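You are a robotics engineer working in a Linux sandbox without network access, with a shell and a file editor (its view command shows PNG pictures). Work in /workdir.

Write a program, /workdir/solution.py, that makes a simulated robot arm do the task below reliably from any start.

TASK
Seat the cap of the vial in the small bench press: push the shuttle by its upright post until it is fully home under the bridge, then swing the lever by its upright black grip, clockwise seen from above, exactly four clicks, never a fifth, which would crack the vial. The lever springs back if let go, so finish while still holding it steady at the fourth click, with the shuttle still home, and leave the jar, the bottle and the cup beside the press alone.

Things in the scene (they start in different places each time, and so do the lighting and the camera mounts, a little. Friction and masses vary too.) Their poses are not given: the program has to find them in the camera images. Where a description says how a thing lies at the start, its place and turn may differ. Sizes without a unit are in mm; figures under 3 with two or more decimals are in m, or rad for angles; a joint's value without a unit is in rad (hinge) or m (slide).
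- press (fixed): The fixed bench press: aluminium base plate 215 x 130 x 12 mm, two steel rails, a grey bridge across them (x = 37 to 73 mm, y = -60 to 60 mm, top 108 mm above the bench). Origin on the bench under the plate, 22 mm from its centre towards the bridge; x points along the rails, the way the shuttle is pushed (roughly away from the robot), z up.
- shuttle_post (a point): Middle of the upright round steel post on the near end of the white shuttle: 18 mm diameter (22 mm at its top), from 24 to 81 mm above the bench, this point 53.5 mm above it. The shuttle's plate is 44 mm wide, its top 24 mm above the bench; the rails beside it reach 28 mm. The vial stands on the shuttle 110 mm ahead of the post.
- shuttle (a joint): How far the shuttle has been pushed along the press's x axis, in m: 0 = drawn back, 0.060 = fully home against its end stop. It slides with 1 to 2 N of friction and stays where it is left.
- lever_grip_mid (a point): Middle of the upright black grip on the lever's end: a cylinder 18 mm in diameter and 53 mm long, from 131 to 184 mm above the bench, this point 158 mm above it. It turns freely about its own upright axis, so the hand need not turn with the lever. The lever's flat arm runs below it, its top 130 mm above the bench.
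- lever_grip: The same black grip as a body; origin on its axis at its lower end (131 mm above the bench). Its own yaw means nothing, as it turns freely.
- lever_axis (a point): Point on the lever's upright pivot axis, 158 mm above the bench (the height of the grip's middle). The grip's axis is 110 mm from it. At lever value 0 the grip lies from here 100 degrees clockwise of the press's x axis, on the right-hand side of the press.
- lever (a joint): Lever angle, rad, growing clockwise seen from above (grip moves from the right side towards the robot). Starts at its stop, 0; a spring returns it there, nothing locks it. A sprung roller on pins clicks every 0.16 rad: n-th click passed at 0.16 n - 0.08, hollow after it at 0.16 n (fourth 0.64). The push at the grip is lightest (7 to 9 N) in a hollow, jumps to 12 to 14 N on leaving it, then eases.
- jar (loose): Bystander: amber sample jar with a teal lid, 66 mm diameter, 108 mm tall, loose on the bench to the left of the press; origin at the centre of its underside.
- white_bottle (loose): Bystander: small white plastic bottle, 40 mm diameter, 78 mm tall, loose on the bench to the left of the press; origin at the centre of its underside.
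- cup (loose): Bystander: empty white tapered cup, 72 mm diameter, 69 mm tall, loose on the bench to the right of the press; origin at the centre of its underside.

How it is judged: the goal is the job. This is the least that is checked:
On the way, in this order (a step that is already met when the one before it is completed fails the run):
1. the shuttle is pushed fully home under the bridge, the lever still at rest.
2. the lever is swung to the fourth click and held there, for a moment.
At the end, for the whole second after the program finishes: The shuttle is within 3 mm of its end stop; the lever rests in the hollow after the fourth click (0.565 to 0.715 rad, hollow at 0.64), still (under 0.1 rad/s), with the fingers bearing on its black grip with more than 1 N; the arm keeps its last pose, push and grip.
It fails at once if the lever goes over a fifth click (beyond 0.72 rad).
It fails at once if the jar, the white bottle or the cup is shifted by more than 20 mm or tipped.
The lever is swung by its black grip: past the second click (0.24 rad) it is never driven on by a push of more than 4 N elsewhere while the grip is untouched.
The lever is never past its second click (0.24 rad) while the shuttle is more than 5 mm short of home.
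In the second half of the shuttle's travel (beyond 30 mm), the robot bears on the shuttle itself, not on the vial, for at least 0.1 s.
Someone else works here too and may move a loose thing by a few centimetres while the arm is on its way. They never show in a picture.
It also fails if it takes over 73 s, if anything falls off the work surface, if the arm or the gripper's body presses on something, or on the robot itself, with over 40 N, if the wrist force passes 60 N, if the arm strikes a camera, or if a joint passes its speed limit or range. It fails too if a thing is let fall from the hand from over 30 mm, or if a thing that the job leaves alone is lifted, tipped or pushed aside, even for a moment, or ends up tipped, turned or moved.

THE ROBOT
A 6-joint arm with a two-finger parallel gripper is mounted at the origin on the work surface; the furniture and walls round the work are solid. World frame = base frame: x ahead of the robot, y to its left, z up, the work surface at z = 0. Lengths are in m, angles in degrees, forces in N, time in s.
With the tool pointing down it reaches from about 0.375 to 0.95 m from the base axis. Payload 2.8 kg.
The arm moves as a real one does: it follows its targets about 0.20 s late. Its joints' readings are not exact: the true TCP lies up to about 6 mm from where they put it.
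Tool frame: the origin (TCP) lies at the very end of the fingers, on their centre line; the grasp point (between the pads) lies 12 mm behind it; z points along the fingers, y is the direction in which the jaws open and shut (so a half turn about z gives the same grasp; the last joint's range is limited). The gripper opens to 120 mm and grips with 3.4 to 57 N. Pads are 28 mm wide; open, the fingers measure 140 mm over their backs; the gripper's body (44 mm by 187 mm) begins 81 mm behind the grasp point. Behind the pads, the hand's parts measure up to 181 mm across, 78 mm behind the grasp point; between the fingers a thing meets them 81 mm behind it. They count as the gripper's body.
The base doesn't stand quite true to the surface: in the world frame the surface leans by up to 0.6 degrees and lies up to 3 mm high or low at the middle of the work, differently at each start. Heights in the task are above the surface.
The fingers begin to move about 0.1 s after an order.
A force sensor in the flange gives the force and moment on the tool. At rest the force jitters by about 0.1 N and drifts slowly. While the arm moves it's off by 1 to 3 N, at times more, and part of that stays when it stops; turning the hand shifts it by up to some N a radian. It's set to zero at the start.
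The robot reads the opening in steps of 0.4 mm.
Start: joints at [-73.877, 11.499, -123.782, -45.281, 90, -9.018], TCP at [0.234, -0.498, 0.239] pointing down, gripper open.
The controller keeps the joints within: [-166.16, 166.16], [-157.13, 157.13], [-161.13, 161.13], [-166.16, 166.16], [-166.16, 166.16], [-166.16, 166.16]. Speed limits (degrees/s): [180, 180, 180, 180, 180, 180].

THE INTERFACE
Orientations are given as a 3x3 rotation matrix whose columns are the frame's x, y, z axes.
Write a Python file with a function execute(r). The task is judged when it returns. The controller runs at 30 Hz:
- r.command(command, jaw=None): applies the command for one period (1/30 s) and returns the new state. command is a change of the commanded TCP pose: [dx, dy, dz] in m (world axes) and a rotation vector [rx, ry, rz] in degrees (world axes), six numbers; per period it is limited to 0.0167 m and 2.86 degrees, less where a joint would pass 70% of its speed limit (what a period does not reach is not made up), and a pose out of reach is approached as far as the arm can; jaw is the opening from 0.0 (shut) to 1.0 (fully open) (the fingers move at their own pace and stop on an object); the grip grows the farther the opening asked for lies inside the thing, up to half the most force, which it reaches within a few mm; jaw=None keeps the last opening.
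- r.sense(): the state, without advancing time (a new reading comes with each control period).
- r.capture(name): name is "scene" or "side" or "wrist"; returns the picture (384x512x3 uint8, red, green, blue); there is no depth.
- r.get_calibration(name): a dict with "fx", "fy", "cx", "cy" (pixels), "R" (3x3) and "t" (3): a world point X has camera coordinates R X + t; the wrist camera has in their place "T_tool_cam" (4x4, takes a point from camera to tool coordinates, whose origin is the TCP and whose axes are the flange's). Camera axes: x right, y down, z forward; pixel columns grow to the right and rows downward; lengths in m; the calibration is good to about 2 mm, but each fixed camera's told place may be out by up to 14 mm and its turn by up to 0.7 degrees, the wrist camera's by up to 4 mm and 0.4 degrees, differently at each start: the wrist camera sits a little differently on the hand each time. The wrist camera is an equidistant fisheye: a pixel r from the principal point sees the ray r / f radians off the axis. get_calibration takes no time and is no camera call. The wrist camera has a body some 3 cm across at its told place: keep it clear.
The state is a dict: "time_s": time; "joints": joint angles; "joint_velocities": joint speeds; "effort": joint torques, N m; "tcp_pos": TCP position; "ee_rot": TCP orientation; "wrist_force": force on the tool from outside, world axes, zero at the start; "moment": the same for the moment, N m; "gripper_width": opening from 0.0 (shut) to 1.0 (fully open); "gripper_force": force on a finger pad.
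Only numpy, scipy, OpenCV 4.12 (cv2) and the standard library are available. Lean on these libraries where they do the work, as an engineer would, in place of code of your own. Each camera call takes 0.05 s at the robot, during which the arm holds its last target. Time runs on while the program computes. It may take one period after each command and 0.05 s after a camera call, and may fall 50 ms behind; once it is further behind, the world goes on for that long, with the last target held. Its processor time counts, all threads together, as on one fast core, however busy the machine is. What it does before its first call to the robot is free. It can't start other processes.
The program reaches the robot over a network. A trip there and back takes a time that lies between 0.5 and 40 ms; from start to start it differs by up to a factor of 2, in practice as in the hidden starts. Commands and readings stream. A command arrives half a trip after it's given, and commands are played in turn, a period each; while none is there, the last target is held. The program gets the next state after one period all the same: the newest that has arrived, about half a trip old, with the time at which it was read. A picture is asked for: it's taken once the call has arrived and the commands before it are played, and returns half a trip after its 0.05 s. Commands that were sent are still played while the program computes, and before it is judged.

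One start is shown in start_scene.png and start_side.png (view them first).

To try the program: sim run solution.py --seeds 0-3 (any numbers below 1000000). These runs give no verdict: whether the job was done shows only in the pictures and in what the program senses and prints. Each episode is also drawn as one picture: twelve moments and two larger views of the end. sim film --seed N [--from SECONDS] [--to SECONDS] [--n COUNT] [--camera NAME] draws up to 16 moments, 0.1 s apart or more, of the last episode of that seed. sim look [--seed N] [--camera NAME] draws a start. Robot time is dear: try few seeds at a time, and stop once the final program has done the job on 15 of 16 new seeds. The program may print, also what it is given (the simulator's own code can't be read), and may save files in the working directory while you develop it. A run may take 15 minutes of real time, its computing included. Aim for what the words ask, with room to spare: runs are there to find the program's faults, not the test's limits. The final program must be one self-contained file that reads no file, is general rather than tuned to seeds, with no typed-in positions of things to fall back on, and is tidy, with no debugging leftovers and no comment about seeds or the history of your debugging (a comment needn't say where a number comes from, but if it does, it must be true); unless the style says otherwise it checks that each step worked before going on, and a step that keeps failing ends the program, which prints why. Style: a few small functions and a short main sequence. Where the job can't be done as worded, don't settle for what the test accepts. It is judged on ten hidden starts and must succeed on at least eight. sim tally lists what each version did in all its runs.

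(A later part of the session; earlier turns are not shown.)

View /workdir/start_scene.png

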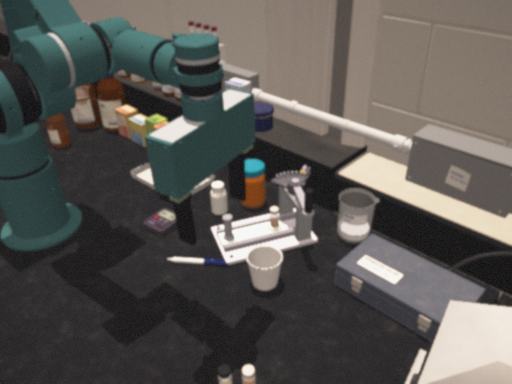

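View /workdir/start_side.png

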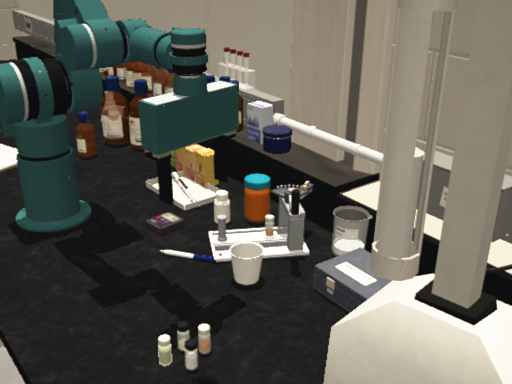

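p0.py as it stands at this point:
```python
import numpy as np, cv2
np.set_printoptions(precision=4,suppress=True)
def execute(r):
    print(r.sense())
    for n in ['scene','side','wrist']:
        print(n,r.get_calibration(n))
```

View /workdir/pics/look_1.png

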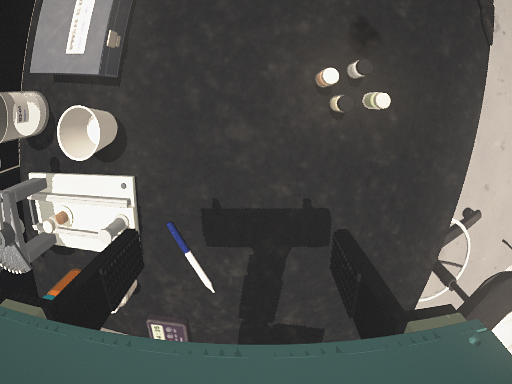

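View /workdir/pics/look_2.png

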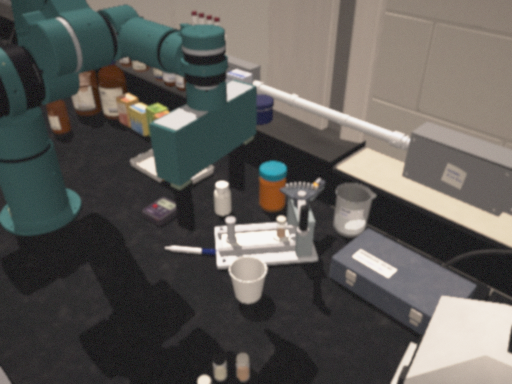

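```bash
cd /workdir; mkdir -p d; cat > p0.py <<'E'
import numpy as np, cv2, pickle, os, time
def execute(r):
    d={'s':r.sense()}
    for n in ['scene','side','wrist']:
        d[n]=(r.capture(n),r.get_calibration(n))
    k=len([f for f in os.listdir('d') if f.startswith('st')])
    pickle.dump(d,open('d/st_%.6f.pk'%d['scene'][1]['t'][0],'wb'))
    print(d['scene'][1]['t'][0])
E
sim run p0.py --seeds 0-11 | grep -v peaks | paste - - - ; ls d
cat > v.py <<'E'
import numpy as np,cv2,pickle,glob
ims=[];ims2=[]
for f in sorted(glob.glob('d/st*')):
    d=pickle.load(open(f,'rb'))
    im,c=d['scene']
    ims.append(cv2.resize(im[140:310,180:390],None,fx=2,fy=2,interpolation=cv2.INTER_CUBIC))
    ims2.append(cv2.resize(d['side'][0][140:310,170:380],None,fx=2,fy=2,interpolation=cv2.INTER_CUBIC))
    o=-c['R'].T@c['t'];v=c['R'].T@[(265-c['cx'])/c['fx'],(240-c['cy'])/c['fy'],1]
    c2=d['side'][1]
    print(f,o.round(3),(-c2['R'].T@c2['t']).round(3),(o+v*(0.012-o[2])/v[2]).round(3),d['s']['tcp_pos'].round(3))
for n,I in(('a',ims),('b',ims2)):
  cv2.imwrite(f'pics/{n}.png',np.vstack([np.hstack(I[i:i+4]) for i in range(0,12,4)])[...,::-1])
E
python3 v.py
```

```text
seed 0: ran (1.55 s)	  printed:	    -0.5171532020236989
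seed 1: ran (1.57 s)	  printed:	    -0.5402942217710002
seed 2: ran (1.57 s)	  printed:	    -0.5203796802767313
seed 3: ran (1.57 s)	  printed:	    -0.510846997683268
seed 4: ran (1.57 s)	  printed:	    -0.5273545910253257
seed 5: ran (1.57 s)	  printed:	    -0.5344632737951266
seed 6: ran (1.56 s)	  printed:	    -0.525112629225304
seed 7: ran (1.57 s)	  printed:	    -0.5372852616848227
seed 8: ran (1.57 s)	  printed:	    -0.5566561544351183
seed 9: ran (1.57 s)	  printed:	    -0.5140423586829372
seed 10: ran (1.54 s)	  printed:	    -0.5410972823273413
seed 11: ran (1.55 s)	  printed:	    -0.5052448901076447
12 run		
st_-0.505245.pk
st_-0.510847.pk
st_-0.514042.pk
st_-0.517153.pk
st_-0.520380.pk
st_-0.525113.pk
st_-0.527355.pk
st_-0.534463.pk
st_-0.537285.pk
st_-0.540294.pk
st_-0.541097.pk
st_-0.556656.pk
d/st_-0.505245.pk [-0.035 -1.027  0.694] [-0.042 -1.43   0.67 ] [ 0.394 -0.359  0.012] [ 0.233 -0.496  0.235]
d/st_-0.510847.pk [-0.02  -1.037  0.678] [-0.055 -1.426  0.666] [ 0.409 -0.349  0.012] [ 0.233 -0.496  0.235]
d/st_-0.514042.pk [-0.022 -1.016  0.683] [-0.026 -1.444  0.668] [ 0.412 -0.343  0.012] [ 0.232 -0.493  0.232]
d/st_-0.517153.pk [-0.018 -1.059  0.68 ] [-0.048 -1.433  0.654] [ 0.401 -0.367  0.012] [ 0.232 -0.494  0.234]
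d/st_-0.520380.pk [-0.027 -1.053  0.676] [-0.024 -1.43   0.669] [ 0.399 -0.377  0.012] [ 0.232 -0.493  0.232]
d/st_-0.525113.pk [ 0.006 -1.021  0.71 ] [-0.043 -1.428  0.691] [ 0.436 -0.326  0.012] [ 0.232 -0.493  0.232]
d/st_-0.527355.pk [-0.004 -1.026  0.712] [-0.037 -1.425  0.69 ] [ 0.41  -0.372  0.012] [ 0.232 -0.493  0.232]
d/st_-0.534463.pk [-0.007 -1.028  0.672] [-0.023 -1.442  0.661] [ 0.442 -0.333  0.012] [ 0.233 -0.496  0.235]
d/st_-0.537285.pk [-0.038 -1.047  0.667] [-0.051 -1.449  0.646] [ 0.433 -0.351  0.012] [ 0.233 -0.496  0.235]
d/st_-0.540294.pk [ 0.007 -1.034  0.68 ] [-0.024 -1.425  0.685] [ 0.434 -0.358  0.012] [ 0.232 -0.494  0.234]
d/st_-0.541097.pk [-0.027 -1.029  0.68 ] [-0.029 -1.404  0.663] [ 0.434 -0.357  0.012] [ 0.232 -0.494  0.234]
d/st_-0.556656.pk [-0.026 -1.03   0.698] [-0.019 -1.425  0.682] [ 0.449 -0.361  0.012] [ 0.233 -0.497  0.237]
```

View /workdir/pics/a.png

View /workdir/pics/b.png

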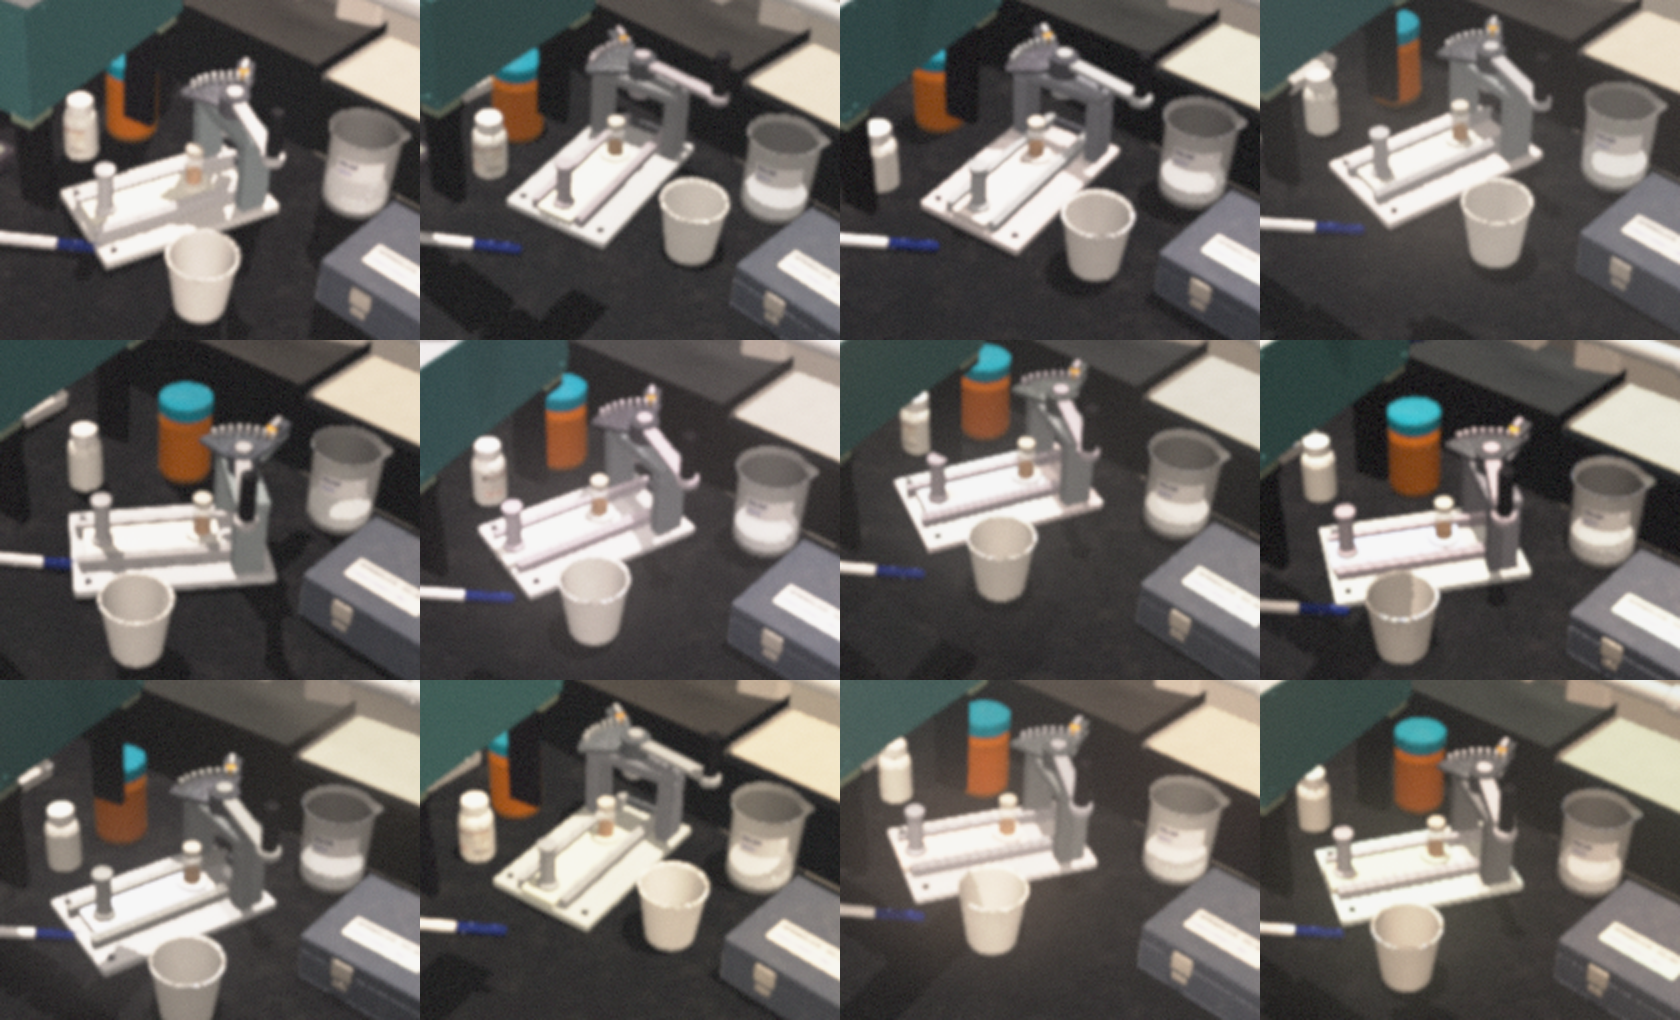

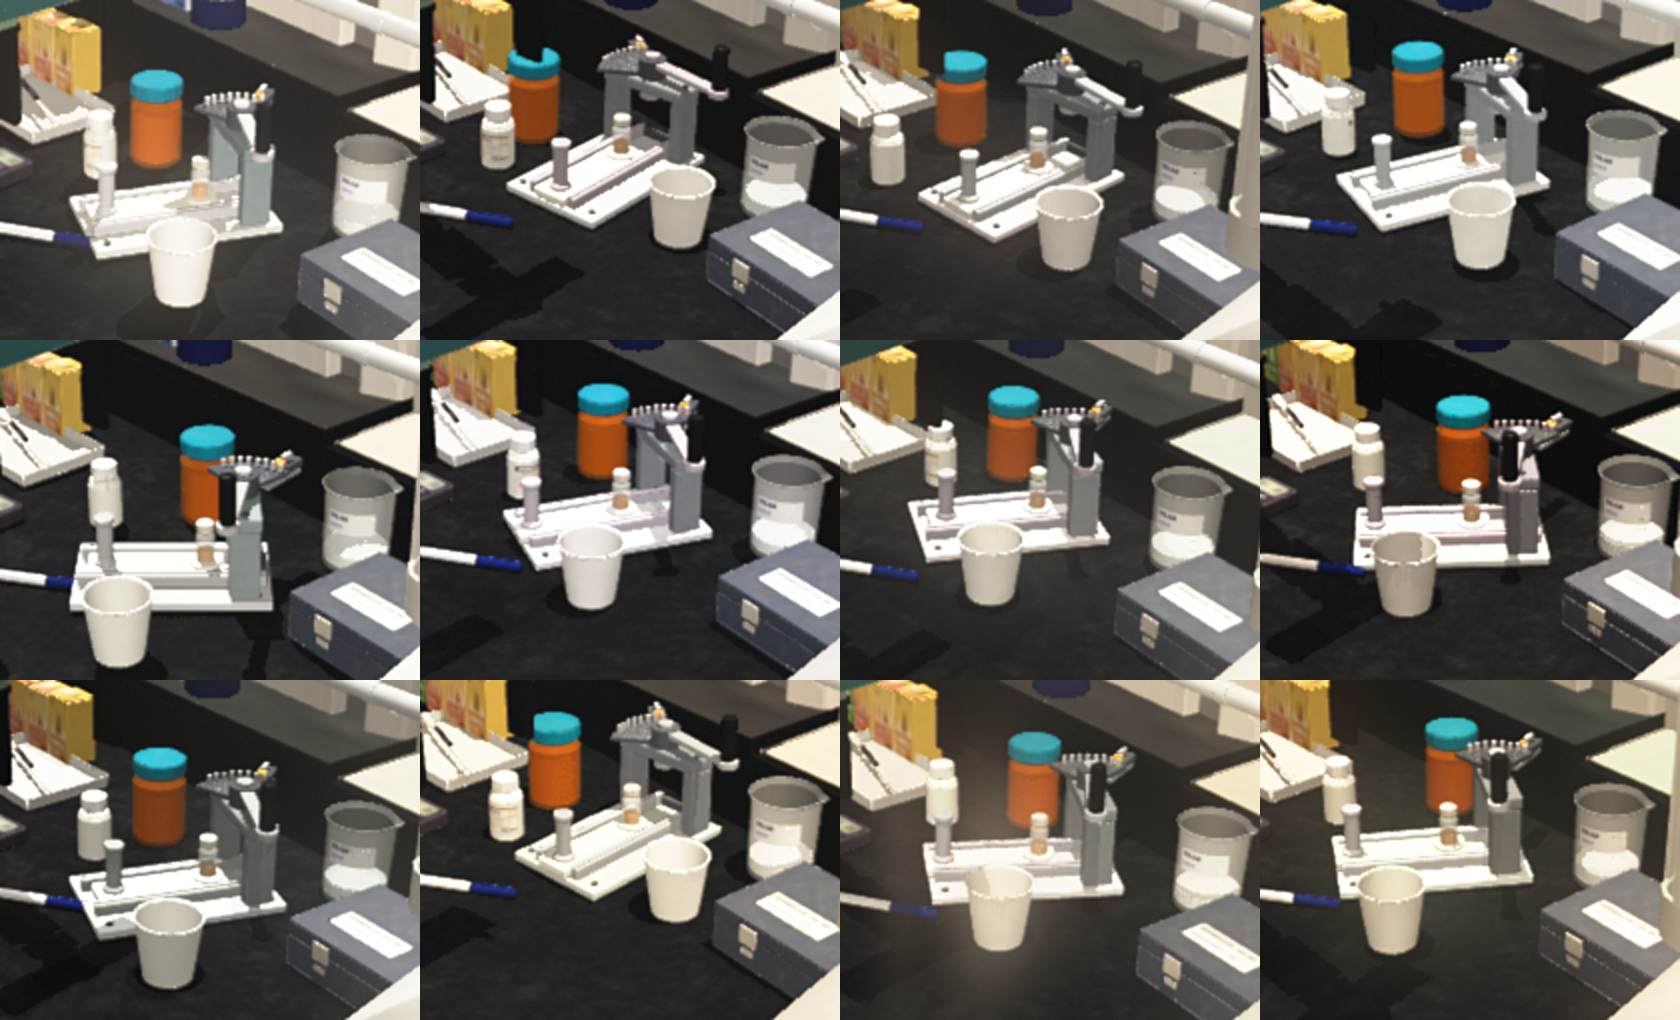

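```bash
cd /workdir; cat > p1.py <<'E'
import numpy as np, cv2, pickle
from scipy.spatial.transform import Rotation as Ro
def down(a):
    a=np.radians(a);c,s=np.cos(a),np.sin(a)
    return np.array([[c,s,0],[s,-c,0],[0,0,-1.]])
def execute(r):
    s=r.sense(); P=s['tcp_pos'].copy(); R=s['ee_rot'].copy()
    d={'s':s,'v':[]}
    for n in ['scene','side','wrist']:
        d[n]=(r.capture(n),r.get_calibration(n))
    for p,a in [((.25,-.48,.27),-65),((.42,-.35,.27),-65),((.42,-.35,.24),0),((.48,-.38,.22),0),((.42,-.35,.24),90),((.42,-.35,.24),-90)]:
        p=np.array(p); rv=Ro.from_matrix(down(a)@R.T).as_rotvec(degrees=True)
        if a==-90: rv=np.array([0,0,-180.])
        n=int(max(np.linalg.norm(p-P)/.004,np.linalg.norm(rv)/1.5,15))
        u=np.diff((1-np.cos(np.linspace(0,np.pi,n+1)))/2)
        for k in u: r.command(np.r_[(p-P)*k,rv*k])
        P=p;R=down(a)
        for _ in range(20): s=r.command(np.zeros(6))
        print(s['time_s'],(s['tcp_pos']-P).round(4),Ro.from_matrix(s['ee_rot']@R.T).as_rotvec(degrees=True).round(2),s['joints'].round(),s['wrist_force'].round(1))
        d['v'].append((r.capture('wrist'),s))
    pickle.dump(d,open('d/w_%.6f.pk'%d['scene'][1]['t'][0],'wb'))
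E
sim run p1.py --seeds 1-2
cat > v.py <<'E'
import numpy as np,cv2,pickle,glob
for i,f in enumerate(sorted(glob.glob('d/w_*'))):
    d=pickle.load(open(f,'rb'))
    I=[v[0] for v in d['v']]
    cv2.imwrite(f'pics/w{i}.png',np.vstack([np.hstack(I[i:i+3]) for i in (0,3)])[...,::-1])
E
python3 v.py
```

```text
seed 1: ran (16.37 s)
  peaks (forces smoothed over 0.04 s; joint_speed as a share of its limit): {'wrist_N': 1.37, 'joint_speed': 0.4}
  printed:
    1.4167 [ 0.0013 -0.0042  0.0038] [-0.6 -0.2 -0. ] [ -72.    7. -122.  -40.   90.   -7.] [0.2 0.2 0.6]
    3.9417 [ 0.0012 -0.0044  0.0041] [-0.64 -0.18 -0.01] [ -49.    8. -122.  -40.   90.   16.] [ 0.3  0.9 -0.5]
    6.1333 [ 0.0015 -0.0043  0.0043] [-0.11 -0.63  0.01] [ -49.   11. -124.  -45.   90.  -49.] [1.5 4.  0.4]
    7.4667 [ 0.0013 -0.0044  0.0043] [-0.14 -0.71  0.  ] [ -47.   20. -115.  -46.   90.  -47.] [0.6 3.3 0.5]
    10.2 [ 0.0017 -0.0043  0.0042] [ 0.65 -0.15  0.  ] [ -49.   11. -123.  -44.   91. -139.] [-1.2  5.7  0.5]
    14.9583 [ 0.0009 -0.0039  0.0043] [-0.61  0.13  0.01] [ -49.   11. -124.  -45.   89.   41.] [-1.3  0.2  0. ]
seed 2: ran (16.37 s)
  peaks (forces smoothed over 0.04 s; joint_speed as a share of its limit): {'wrist_N': 1.26, 'joint_speed': 0.4}
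  printed:
    1.4167 [ 0.0014 -0.0047  0.0064] [-0.87 -0.29 -0.01] [ -72.    7. -122.  -40.   90.   -7.] [ 0.5 -0.5  0.4]
    3.9417 [ 0.0013 -0.005   0.0067] [-0.92 -0.26 -0.02] [ -49.    7. -122.  -40.   90.   16.] [ 0.2 -0.6  1.4]
    6.1333 [ 0.0015 -0.0049  0.0069] [-0.16 -0.91 -0.01] [ -49.   11. -124.  -45.   91.  -49.] [0.1 1.2 0.8]
    7.4667 [ 0.0014 -0.0049  0.0069] [-0.16 -0.99 -0.  ] [ -47.   20. -115.  -45.   91.  -47.] [-0.8  1.3  0.4]
    10.2 [ 0.0017 -0.005   0.0069] [ 0.92 -0.19 -0.  ] [ -49.   11. -123.  -43.   91. -139.] [-1.2  0.6  0.2]
    14.9583 [ 0.0014 -0.0049  0.0077] [-1.01  0.08 -0.  ] [ -49.   11. -124.  -45.   89.   41.] [-0.5 -0.7 -0. ]
seed 1 drawn, picture: /workdir/pics/film_15_1.png
seed 2 drawn, picture: /workdir/pics/film_15_2.png
2 run
```

View /workdir/pics/w0.png

View /workdir/pics/w1.png

View /workdir/pics/film_15_1.png

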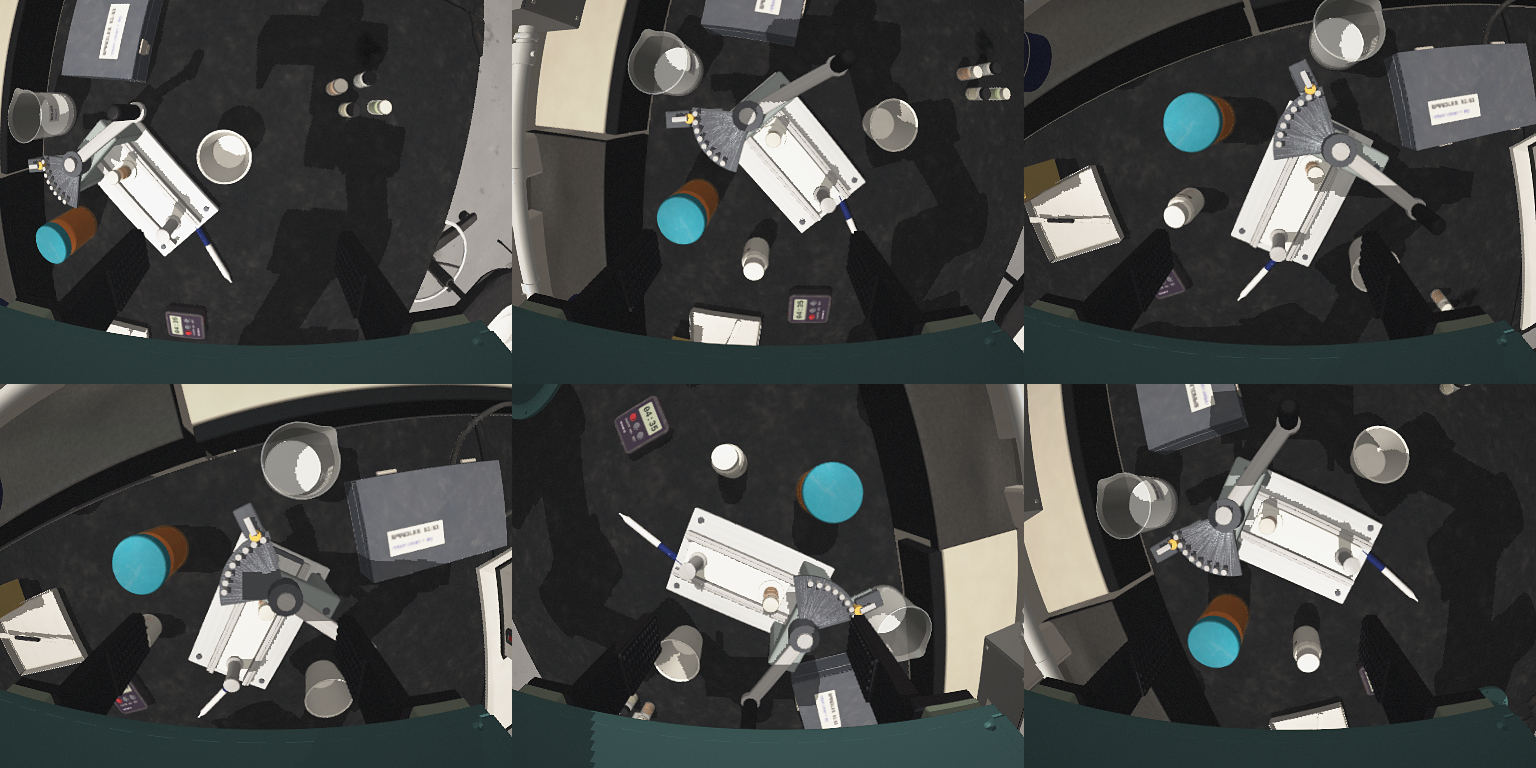

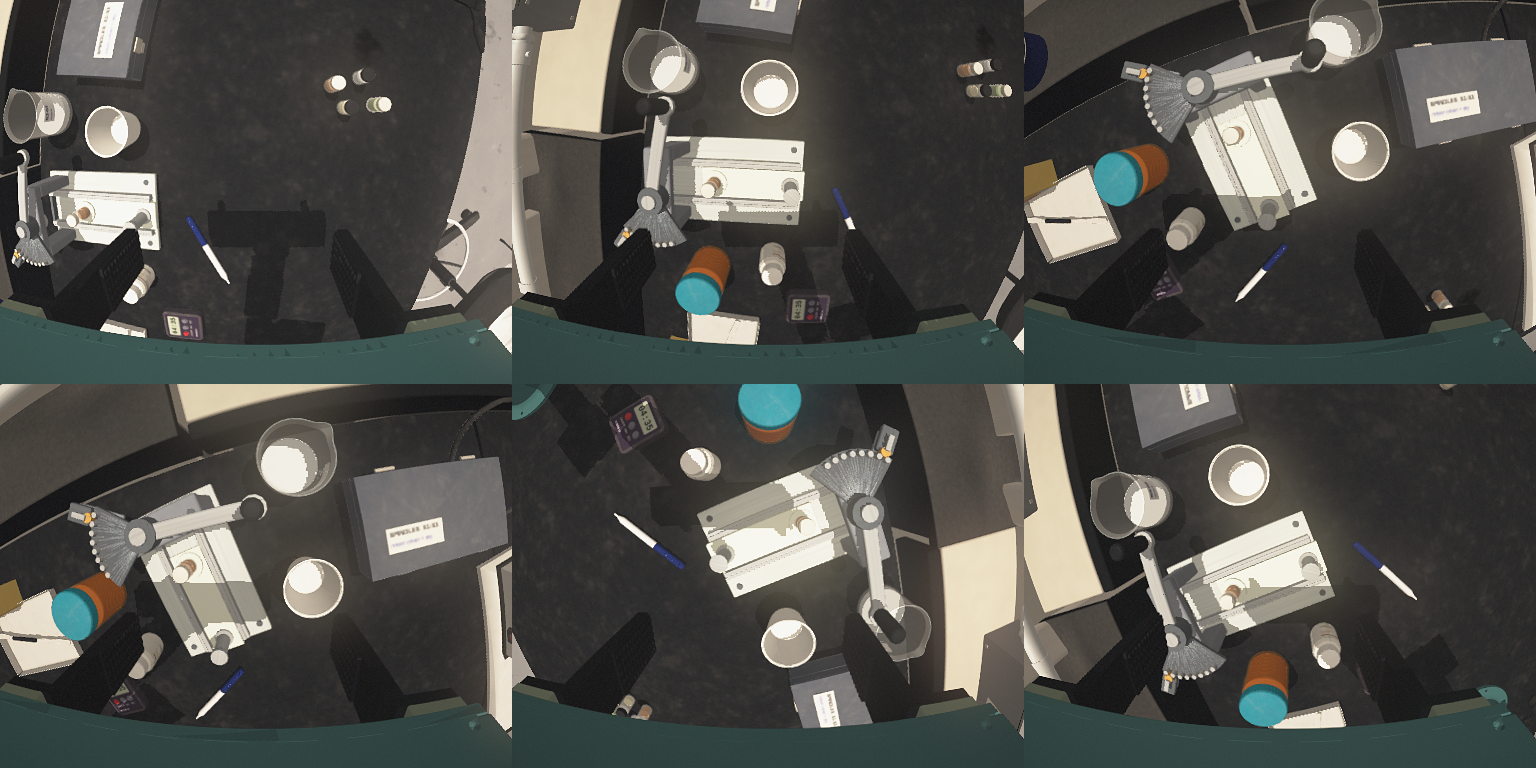

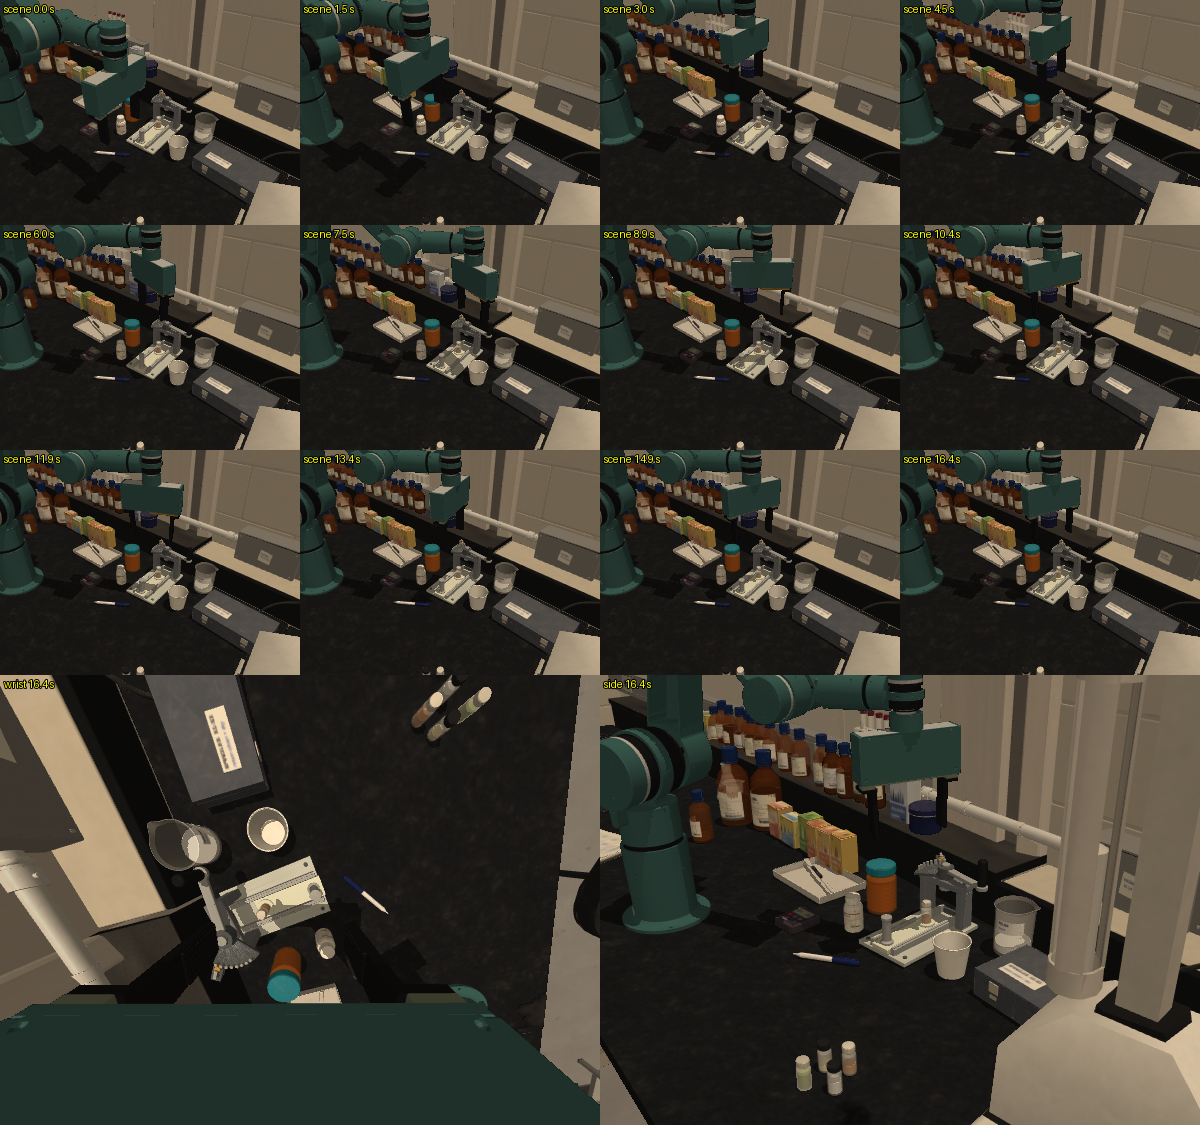

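```bash
cd /workdir; cat > g.py <<'E'
import numpy as np,cv2,pickle,glob
from scipy.spatial.transform import Rotation as Ro
from scipy.optimize import least_squares
from scipy.ndimage import map_coordinates
np.set_printoptions(precision=4,suppress=True,linewidth=160)
def proj(X,s,c,m):
    T=c['T_tool_cam'];Y=(X-s['tcp_pos'])@s['ee_rot'];Y=(Y-T[:3,3]-m[:3])@T[:3,:3]@Ro.from_rotvec(m[3:]).as_matrix()
    rho=np.hypot(Y[...,0],Y[...,1]);k=np.arctan2(rho,Y[...,2])/rho
    return np.stack([c['cx']+c['fx']*k*Y[...,0],c['cy']+c['fy']*k*Y[...,1]],-1)
def W(X,p): return X@Ro.from_euler('zyx',[p[3],p[4],p[5]]).as_matrix().T+p[:3]
def rect(im,s,c,p,z,xr,yr,res):
    x,y=np.meshgrid(np.arange(*xr,res),np.arange(yr[1],yr[0],-res))
    uv=proj(W(np.stack([x,y,0*x+z],-1),p),s,c,p[6:]).astype('f')
    return cv2.remap(im,uv[...,0],uv[...,1],cv2.INTER_CUBIC)
x0,x1=-.1295,.0855
E=[];N=[]
for t in np.linspace(x0+.005,x1-.005,50):
    for sg in(1,-1):E.append([t,sg*.065,.012]);N.append([0,sg,0])
for t in np.linspace(-.06,.06,30):
    E+=[[x0,t,.012],[x1,t,.012]];N+=[[-1,0,0],[1,0,0]]
E=np.array(E);N=np.array(N,float)
def fit(d,p):
    c=d['wrist'][1]
    for rng in(20,12,8,5,3,3):
        obs=[]
        for im,s in d['v'][1:]:
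            g=im.astype('f').mean(2)
            a=proj(W(E,p),s,c,p[6:]);n=proj(W(E+N*1e-3,p),s,c,p[6:])-a
            t=proj(W(E+np.cross(N,[0,0,1])*1e-3,p),s,c,p[6:])-a;t/=np.linalg.norm(t,axis=1)[:,None]
            n-=t*(n*t).sum(1)[:,None];n/=np.linalg.norm(n,axis=1)[:,None]
            o=np.arange(-rng,rng+.01,.25);q=a[:,None]+n[:,None]*o[:,None]
            f=lambda k:map_coordinates(g,(q+k*n[:,None])[...,::-1].transpose(2,0,1),order=1)
            gr=(f(-1)-f(1))*(f(3)<80);i=gr.argmax(1);ok=gr.max(1)>60
            obs.append((s,E[ok],(a+n*o[i][:,None])[ok],n[ok]))
        def res(p): return np.concatenate([((proj(W(e,p),s,c,p[6:])-q)*n).sum(1) for s,e,q,n in obs]+[p[6:9]/.003,p[9:]/.005,p[4:6]/.007])
        o=least_squares(res,p,loss='cauchy',f_scale=rng/6,x_scale=.01);p=o.x
    print(p,np.median(abs(o.fun)),len(o.fun))
    return p
if __name__=='__main__':
  for i,(f,p) in enumerate(zip(sorted(glob.glob('d/w_*')),([.44,-.38,0,-.42],[.455,-.33,0,.4]))):
    d=pickle.load(open(f,'rb'));p=fit(d,np.r_[p,np.zeros(8)]);c=d['wrist'][1]
    np.save(f'd/p{i}',p)
    rows=[]
    for z in(.012,.081,.135):
        R=[]
        for im,s in [d['v'][k] for k in(1,2,4,5)]:
            I=rect(im,s,c,p,z,(-.15,.15),(-.14,.1),.0007)
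            for x in np.arange(-.15,.15,.05):
                for y in np.arange(-.1,.1,.05):cv2.circle(I,(int((x+.15)/.0007),int((.1-y)/.0007)),1,(255,0,0),-1)
            R.append(I)
        rows.append(np.hstack(R))
    cv2.imwrite(f'pics/r{i}.png',np.vstack(rows)[...,::-1])
E
python3 g.py
```

View /workdir/pics/r0.png

View /workdir/pics/r1.png

```text
[ 0.4169 -0.3966 -0.0066 -0.427   0.0053  0.0067  0.001  -0.0018  0.      0.0044  0.0002 -0.0001] 0.2389381694697806 636
[ 0.4776 -0.3072 -0.0052  0.3787  0.0197  0.0009  0.0015  0.0015 -0.      0.0015  0.003   0.0049] 0.2292270552646738 537
```

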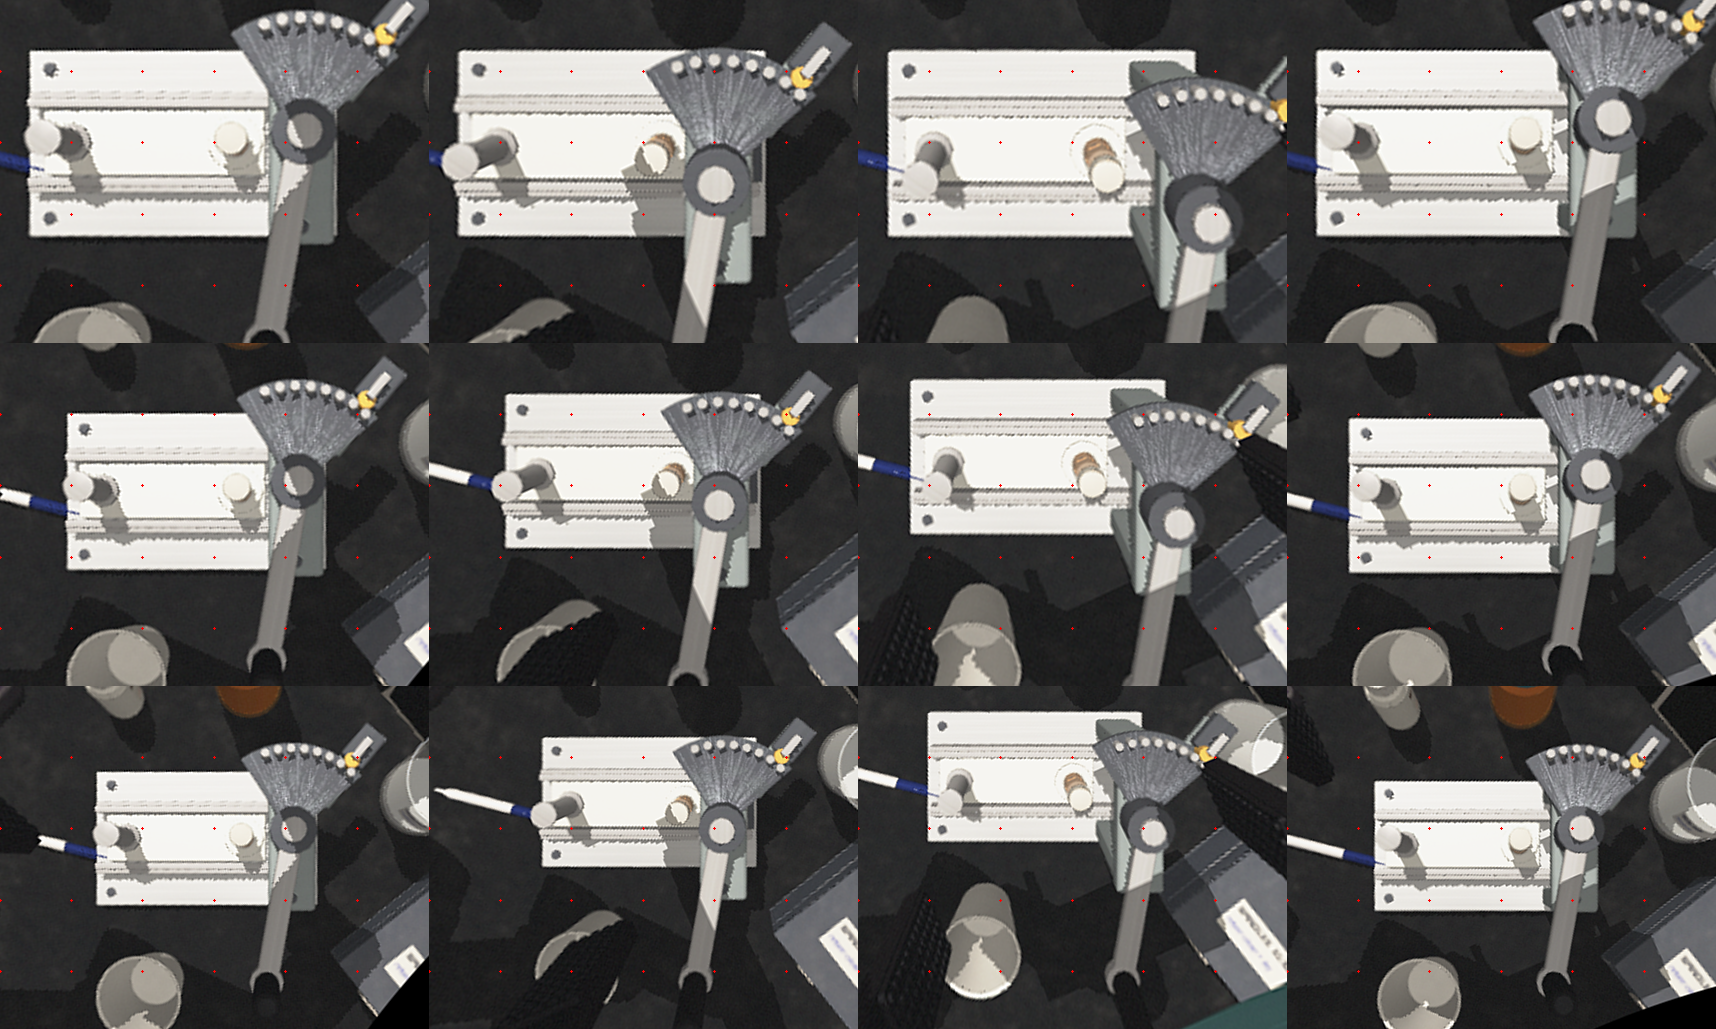

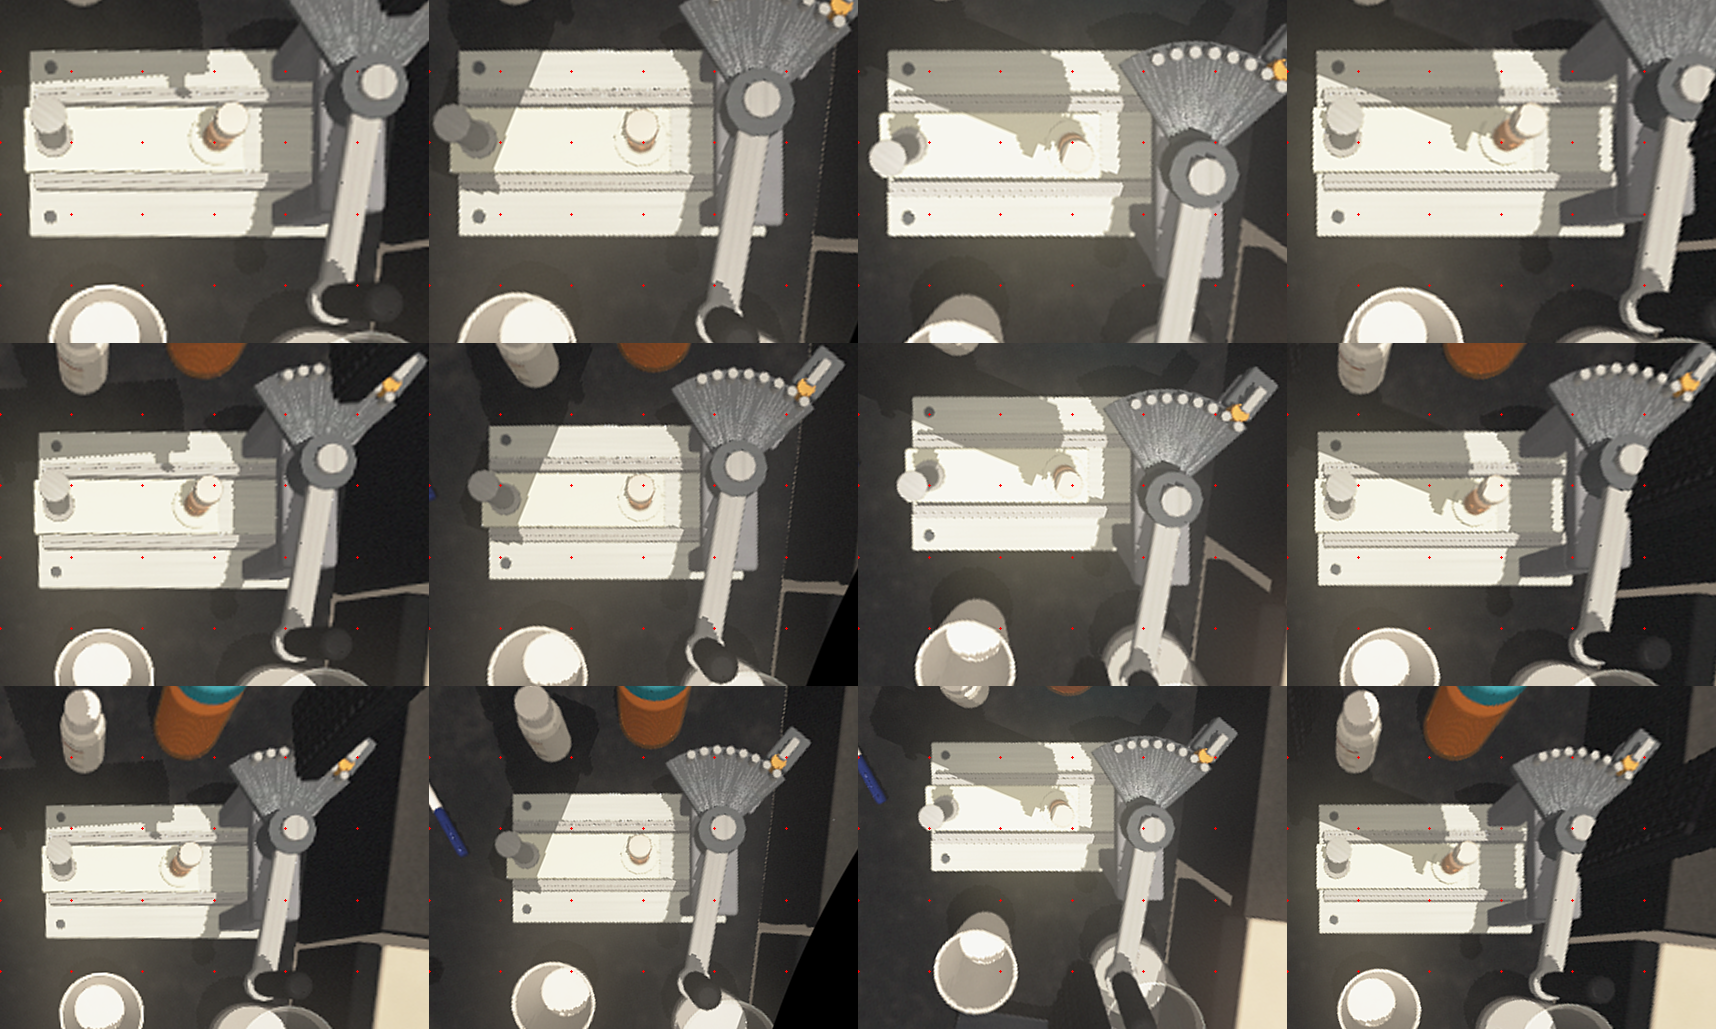

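```bash
cd /workdir; cat > solution.py <<'E'
"""Seat the vial's cap: push the shuttle home, then swing the lever four clicks and hold it."""
import cv2
import numpy as np
from scipy.ndimage import map_coordinates
from scipy.optimize import least_squares
from scipy.spatial.transform import Rotation

DT = 1 / 30
JAW_SPAN = 0.120

# The press in its own frame (m, rad).
PLATE_CENTRE = np.array([-0.022, 0.0, 0.012])
PLATE_HALF = np.array([0.1075, 0.065])
POST_HOME_X = -0.055
SHUTTLE_TRAVEL = 0.060
POST_RADIUS = 0.011
PIVOT_XY = np.array([0.055, 0.0])
LEVER_LENGTH = 0.110
LEVER_REST = np.radians(-100)
GRIP_DIAMETER = 0.018
CLICK = 0.16
CLICKS = 4

# The hand: half a pad's width, and the fingertips' heights above the bench.
PAD_HALF = 0.014
TRAVEL_Z = 0.235
PUSH_Z = 0.050
GRASP_Z = 0.146


class StepFailed(Exception):
    pass


def about_z(angle):
    return Rotation.from_rotvec([0, 0, angle]).as_matrix()


def to_world(press, points):
    """Press-frame points in the world; press is (x, y, z, yaw)."""
    return np.asarray(points) @ about_z(press[3]).T + press[:3]


def pointing_down(yaw):
    return about_z(yaw) @ np.diag([1.0, -1.0, -1.0])


# ---------------------------------------------------------------- motion

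def wait(r, seconds, jaw=None):
    """Hold the target and return the states read meanwhile."""
    return [r.command(np.zeros(6), jaw) for _ in range(round(seconds / DT))]


def resting_force(r):
    return np.mean([s["wrist_force"] for s in wait(r, 0.2)], axis=0)


def move(r, position, yaw, jaw=None, speed=0.15, force_limit=25.0):
    """Move smoothly from rest through free space, backing off from any contact."""
    start = r.sense()
    turn = Rotation.from_matrix(pointing_down(yaw) @ start["ee_rot"].T).as_rotvec(degrees=True)
    step = np.r_[position - start["tcp_pos"], turn]
    seconds = max(np.linalg.norm(step[:3]) / speed, np.linalg.norm(turn) / 50, 0.4)
    shares = np.diff(-np.cos(np.linspace(0, np.pi, round(seconds / DT) + 1)) / 2)
    shares = np.r_[shares, np.zeros(15)]
    for i, share in enumerate(shares):
        state = r.command(step * share, jaw)
        if np.linalg.norm(state["wrist_force"] - start["wrist_force"]) > force_limit:
            for back in shares[i::-1]:
                r.command(-step * back)
            raise StepFailed("the hand met something on its way")
    if np.linalg.norm(state["tcp_pos"] - position) > 0.01:
        raise StepFailed("the arm did not reach its target")


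# ---------------------------------------------------------------- vision

def take_view(r, camera):
    """A grey picture with what is needed to project into it."""
    grey = cv2.cvtColor(r.capture(camera), cv2.COLOR_RGB2GRAY).astype(np.float32)
    return {"grey": grey, "state": r.sense(), **r.get_calibration(camera)}


def project(view, points, mount=np.zeros(6)):
    """Pixels of world points; mount corrects the wrist camera's told place and turn."""
    if "T_tool_cam" in view:
        told, state = view["T_tool_cam"], view["state"]
        in_tool = (points - state["tcp_pos"]) @ state["ee_rot"]
        p = (in_tool - told[:3, 3] - mount[:3]) @ told[:3, :3] @ Rotation.from_rotvec(mount[3:]).as_matrix()
        radius = np.hypot(p[..., 0], p[..., 1]) + 1e-9
        scale = np.arctan2(radius, p[..., 2]) / radius
    else:
        p = points @ view["R"].T + view["t"]
        scale = 1 / np.maximum(p[..., 2], 1e-3)
    return p[..., :2] * scale[..., None] * [view["fx"], view["fy"]] + [view["cx"], view["cy"]]


def sample(view, pixels, outside=0.0):
    return map_coordinates(view["grey"], [pixels[..., 1], pixels[..., 0]], order=1, cval=outside)


def plate_template(yaw, cell):
    """Weights that give the mean over the plate less the mean over a band round it."""
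    n = round(0.15 / cell)
    grid = np.stack(np.meshgrid(*[np.arange(-n, n + 1) * cell] * 2), axis=-1)
    beyond = (np.abs(grid @ about_z(yaw)[:2, :2]) - PLATE_HALF).max(axis=-1)
    inside, band = beyond < 0, (beyond > 0) & (beyond < 0.02)
    return (inside / inside.sum() - band / band.sum()).astype(np.float32)


def search_plate(views, centre, reach, cell):
    """Rough press pose: the bright plate-sized rectangle on a top-down map of the bench."""
    offsets = np.arange(-reach, reach, cell)
    x, y = np.meshgrid(centre[0] + offsets, centre[1] + offsets)
    bench = np.stack([x, y, np.full_like(x, PLATE_CENTRE[2])], axis=-1)
    grey = np.min([sample(view, project(view, bench)) for view in views], axis=0)
    bright = np.clip((grey - 70) / 70, 0, 1)
    matches = []
    for yaw in np.radians(np.arange(0, 180, 4)):
        scores = cv2.filter2D(bright, -1, plate_template(yaw, cell), borderType=cv2.BORDER_CONSTANT)
        _, score, _, (column, row) = cv2.minMaxLoc(scores)
        matches.append((score, yaw, row, column))
    score, yaw, row, column = max(matches)
    print("score", score)
    if score < 0.35:
        raise StepFailed("no press plate in the pictures")
    found = bench[row, column]
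    if about_z(yaw)[:, 0] @ found < 0:  # the press's x axis points away from the robot
        yaw -= np.pi
    return np.r_[found - about_z(yaw) @ PLATE_CENTRE, yaw]


def plate_outline():
    """Points along the plate's top edges, and their outward normals, in the press frame."""
    points, normals = [], []
    for normal in np.array([[1, 0], [-1, 0], [0, 1], [0, -1]]):
        for along in np.linspace(-0.93, 0.93, 40):
            points.append(PLATE_CENTRE + np.r_[(normal + along * normal[::-1]) * PLATE_HALF, 0])
            normals.append(np.r_[normal, 0])
    return np.array(points), np.array(normals)


def find_edges(view, pose, span):
    """Bright-to-dark edges within span pixels of the outline: (points, pixels, normals)."""
    points, outward = plate_outline()
    pixels = project(view, to_world(pose, points), pose[4:])
    normals = project(view, to_world(pose, points + 0.001 * outward), pose[4:]) - pixels
    normals /= np.linalg.norm(normals, axis=1, keepdims=True)
    across = normals[:, None]
    line = pixels[:, None] + across * np.arange(-span, span + 0.1, 0.25)[:, None]
    drop = sample(view, line - across) - sample(view, line + across)
    drop *= sample(view, line + 3 * across, outside=255) < 100
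    seen = drop.max(axis=1) > 35
    return points[seen], line[seen, drop[seen].argmax(axis=1)], normals[seen]


def edge_errors(pose, views, edges):
    return np.concatenate([
        np.sum((project(view, to_world(pose, points), pose[4:]) - pixels) * normals, axis=1)
        for view, (points, pixels, normals) in zip(views, edges)])


def fit_plate(views, press):
    """Fit the press pose and the wrist camera's mounting error to the plate's edges."""
    pose = np.r_[press, np.zeros(6)]
    mount_spread = np.repeat([0.002, 0.004], 3)
    for span in (12, 8, 5, 3, 3):
        edges = [find_edges(view, pose, span) for view in views]
        pose = least_squares(lambda p: np.r_[edge_errors(p, views, edges), p[4:] / mount_spread],
                             pose, loss="cauchy", f_scale=span / 5, x_scale=0.01, max_nfev=12).x
    fitting = np.abs(edge_errors(pose, views, edges)) < 1
    normals_x = np.concatenate([np.abs(points[:, 1]) < 0.99 * PLATE_HALF[1] for points, _, _ in edges])
    print("fit", pose.round(4), (fitting & normals_x).sum(), (fitting & ~normals_x).sum(), len(fitting))
    if min((fitting & normals_x).sum(), (fitting & ~normals_x).sum()) < 40:
        raise StepFailed("the plate's edges do not fit the wrist pictures")
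    return pose[:4]


def look_from(r, press, x, yaw):
    """Wrist view with the camera over the press's centre line at x, the hand at yaw to the press."""
    camera = pointing_down(yaw) @ r.get_calibration("wrist")["T_tool_cam"][:3, 3]
    move(r, to_world(press, [x - camera[0], -camera[1], TRAVEL_Z]), press[3] + yaw, jaw=1.0)
    wait(r, 0.2)
    return take_view(r, "wrist")


def locate_press(r):
    press = search_plate([take_view(r, "scene"), take_view(r, "side")], (0.3, 0.0), 0.8, 0.008)
    print("coarse", press.round(3))
    views = [look_from(r, press, -0.06, -np.pi / 2)]
    press = search_plate(views, press, 0.26, 0.004)
    print("mid", press.round(3))
    views += [look_from(r, press, 0.07, -np.pi / 2), look_from(r, press, 0.03, 0.0),
              look_from(r, press, -0.04, 0.0)]
    return fit_plate(views, press)


# ---------------------------------------------------------------- the job

def push_shuttle(r, press):
    home_x = POST_HOME_X - POST_RADIUS - PAD_HALF
    start_x = home_x - SHUTTLE_TRAVEL - 0.012
    ahead = about_z(press[3])[:, 0]
    move(r, to_world(press, [start_x, 0, TRAVEL_Z]), press[3], jaw=0.0)
    move(r, to_world(press, [start_x, 0, PUSH_Z]), press[3], speed=0.09, force_limit=12)
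    zero = resting_force(r)
    state = r.sense()
    while True:
        short = home_x - (state["tcp_pos"] - press[:3]) @ ahead
        push = (zero - state["wrist_force"]) @ ahead
        if push > 8 or short < -0.01:
            break
        speed = np.clip(1.2 * (short - 0.008), 0.006, 0.03)
        state = r.command(np.r_[ahead * speed * DT, 0, 0, 0])
    wait(r, 0.5)
    print("short", short, push)
    move(r, to_world(press, [home_x - 0.02, 0, PUSH_Z]), press[3], force_limit=50)
    move(r, to_world(press, [home_x - 0.02, 0, TRAVEL_Z]), press[3])


def grip_point(press, angle, z=GRASP_Z):
    return to_world(press, np.r_[PIVOT_XY, z] + LEVER_LENGTH * about_z(LEVER_REST - angle)[:, 0])


def execute(r):
    wait(r, 0.8)
    press = locate_press(r)
    r.press = press
    push_shuttle(r, press)
    yaw = press[3] + LEVER_REST
    move(r, grip_point(press, 0, TRAVEL_Z), yaw, jaw=0.45)
    move(r, grip_point(press, 0), yaw, speed=0.07, force_limit=12)
    r.capture("wrist")
    wait(r, 0.3)
    wait(r, 1.2, jaw=0.08)
    r.capture("wrist")
    a = np.linspace(0, 0.62, 240)
    for a0, a1 in zip(a, a[1:]):
        r.command(np.r_[grip_point(press, a1) - grip_point(press, a0), 0, 0, -np.degrees(a1 - a0)])
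    wait(r, 1.5)
E
cat > dev.py <<'E'
import pickle, numpy as np
exec(open('solution.py').read())
_execute=execute
class Log:
    def __init__(s,r): s.r=r; s.log=[]; s.pics=[]; s.press=None
    def command(s,c,jaw=None):
        st=s.r.command(c,jaw); s.log.append((np.array(c),jaw,st)); return st
    def sense(s): return s.r.sense()
    def get_calibration(s,n): return s.r.get_calibration(n)
    def capture(s,n):
        im=s.r.capture(n); s.pics.append((n,im,s.r.sense(),s.r.get_calibration(n))); return im
_loc=locate_press
def locate_press(r):
    r.press=_loc(r); return r.press
def execute(r):
    L=Log(r)
    try: _execute(L)
    finally:
        for n in('wrist','side'):L.capture(n)
        k='%.6f'%r.get_calibration('scene')['t'][0]; print('key',k)
        pickle.dump((L.log,L.pics,L.press),open('d/run_%s.pk'%k,'wb'))
E
cat > t.py <<'E'
import pickle,glob,time
from solution import *
for f in sorted(glob.glob('d/st*')):
    d=pickle.load(open(f,'rb'))
    V=[{'grey':cv2.cvtColor(d[n][0],cv2.COLOR_RGB2GRAY).astype('f'),**d[n][1]} for n in('scene','side')]
    t=time.time();p=search_plate(V,(.3,0),.8,.008);print(f,p.round(3),time.time()-t)
E
python3 t.py
```

```text
score 0.6494387984275818
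d/st_-0.505245.pk [ 0.426 -0.346  0.    -0.07 ] 0.13441133499145508
score 0.6707417368888855
d/st_-0.510847.pk [ 0.463 -0.31   0.     0.489] 0.1277148723602295
score 0.7021493315696716
d/st_-0.514042.pk [ 0.465 -0.312  0.     0.349] 0.1259784698486328
score 0.6568658351898193
d/st_-0.517153.pk [ 0.466 -0.31   0.     0.07 ] 0.12506914138793945
score 0.6392203569412231
d/st_-0.520380.pk [ 0.424 -0.393  0.    -0.419] 0.11517453193664551
score 0.5869293212890625
d/st_-0.525113.pk [ 0.403 -0.358  0.    -1.606] 0.09211611747741699
score 0.6433889865875244
d/st_-0.527355.pk [ 0.466 -0.301  0.    -0.209] 0.08776068687438965
score 0.645939290523529
d/st_-0.534463.pk [ 0.441 -0.344  0.    -0.349] 0.08943748474121094
score 0.6020369529724121
d/st_-0.537285.pk [ 0.418 -0.376  0.     0.   ] 0.08939194679260254
score 0.6618377566337585
d/st_-0.540294.pk [ 0.48  -0.319 -0.     0.419] 0.08939504623413086
score 0.6043742895126343
d/st_-0.541097.pk [ 0.465 -0.288  0.    -0.349] 0.09366130828857422
score 0.6442084312438965
d/st_-0.556656.pk [ 0.465 -0.35  -0.    -0.279] 0.09136962890625
```

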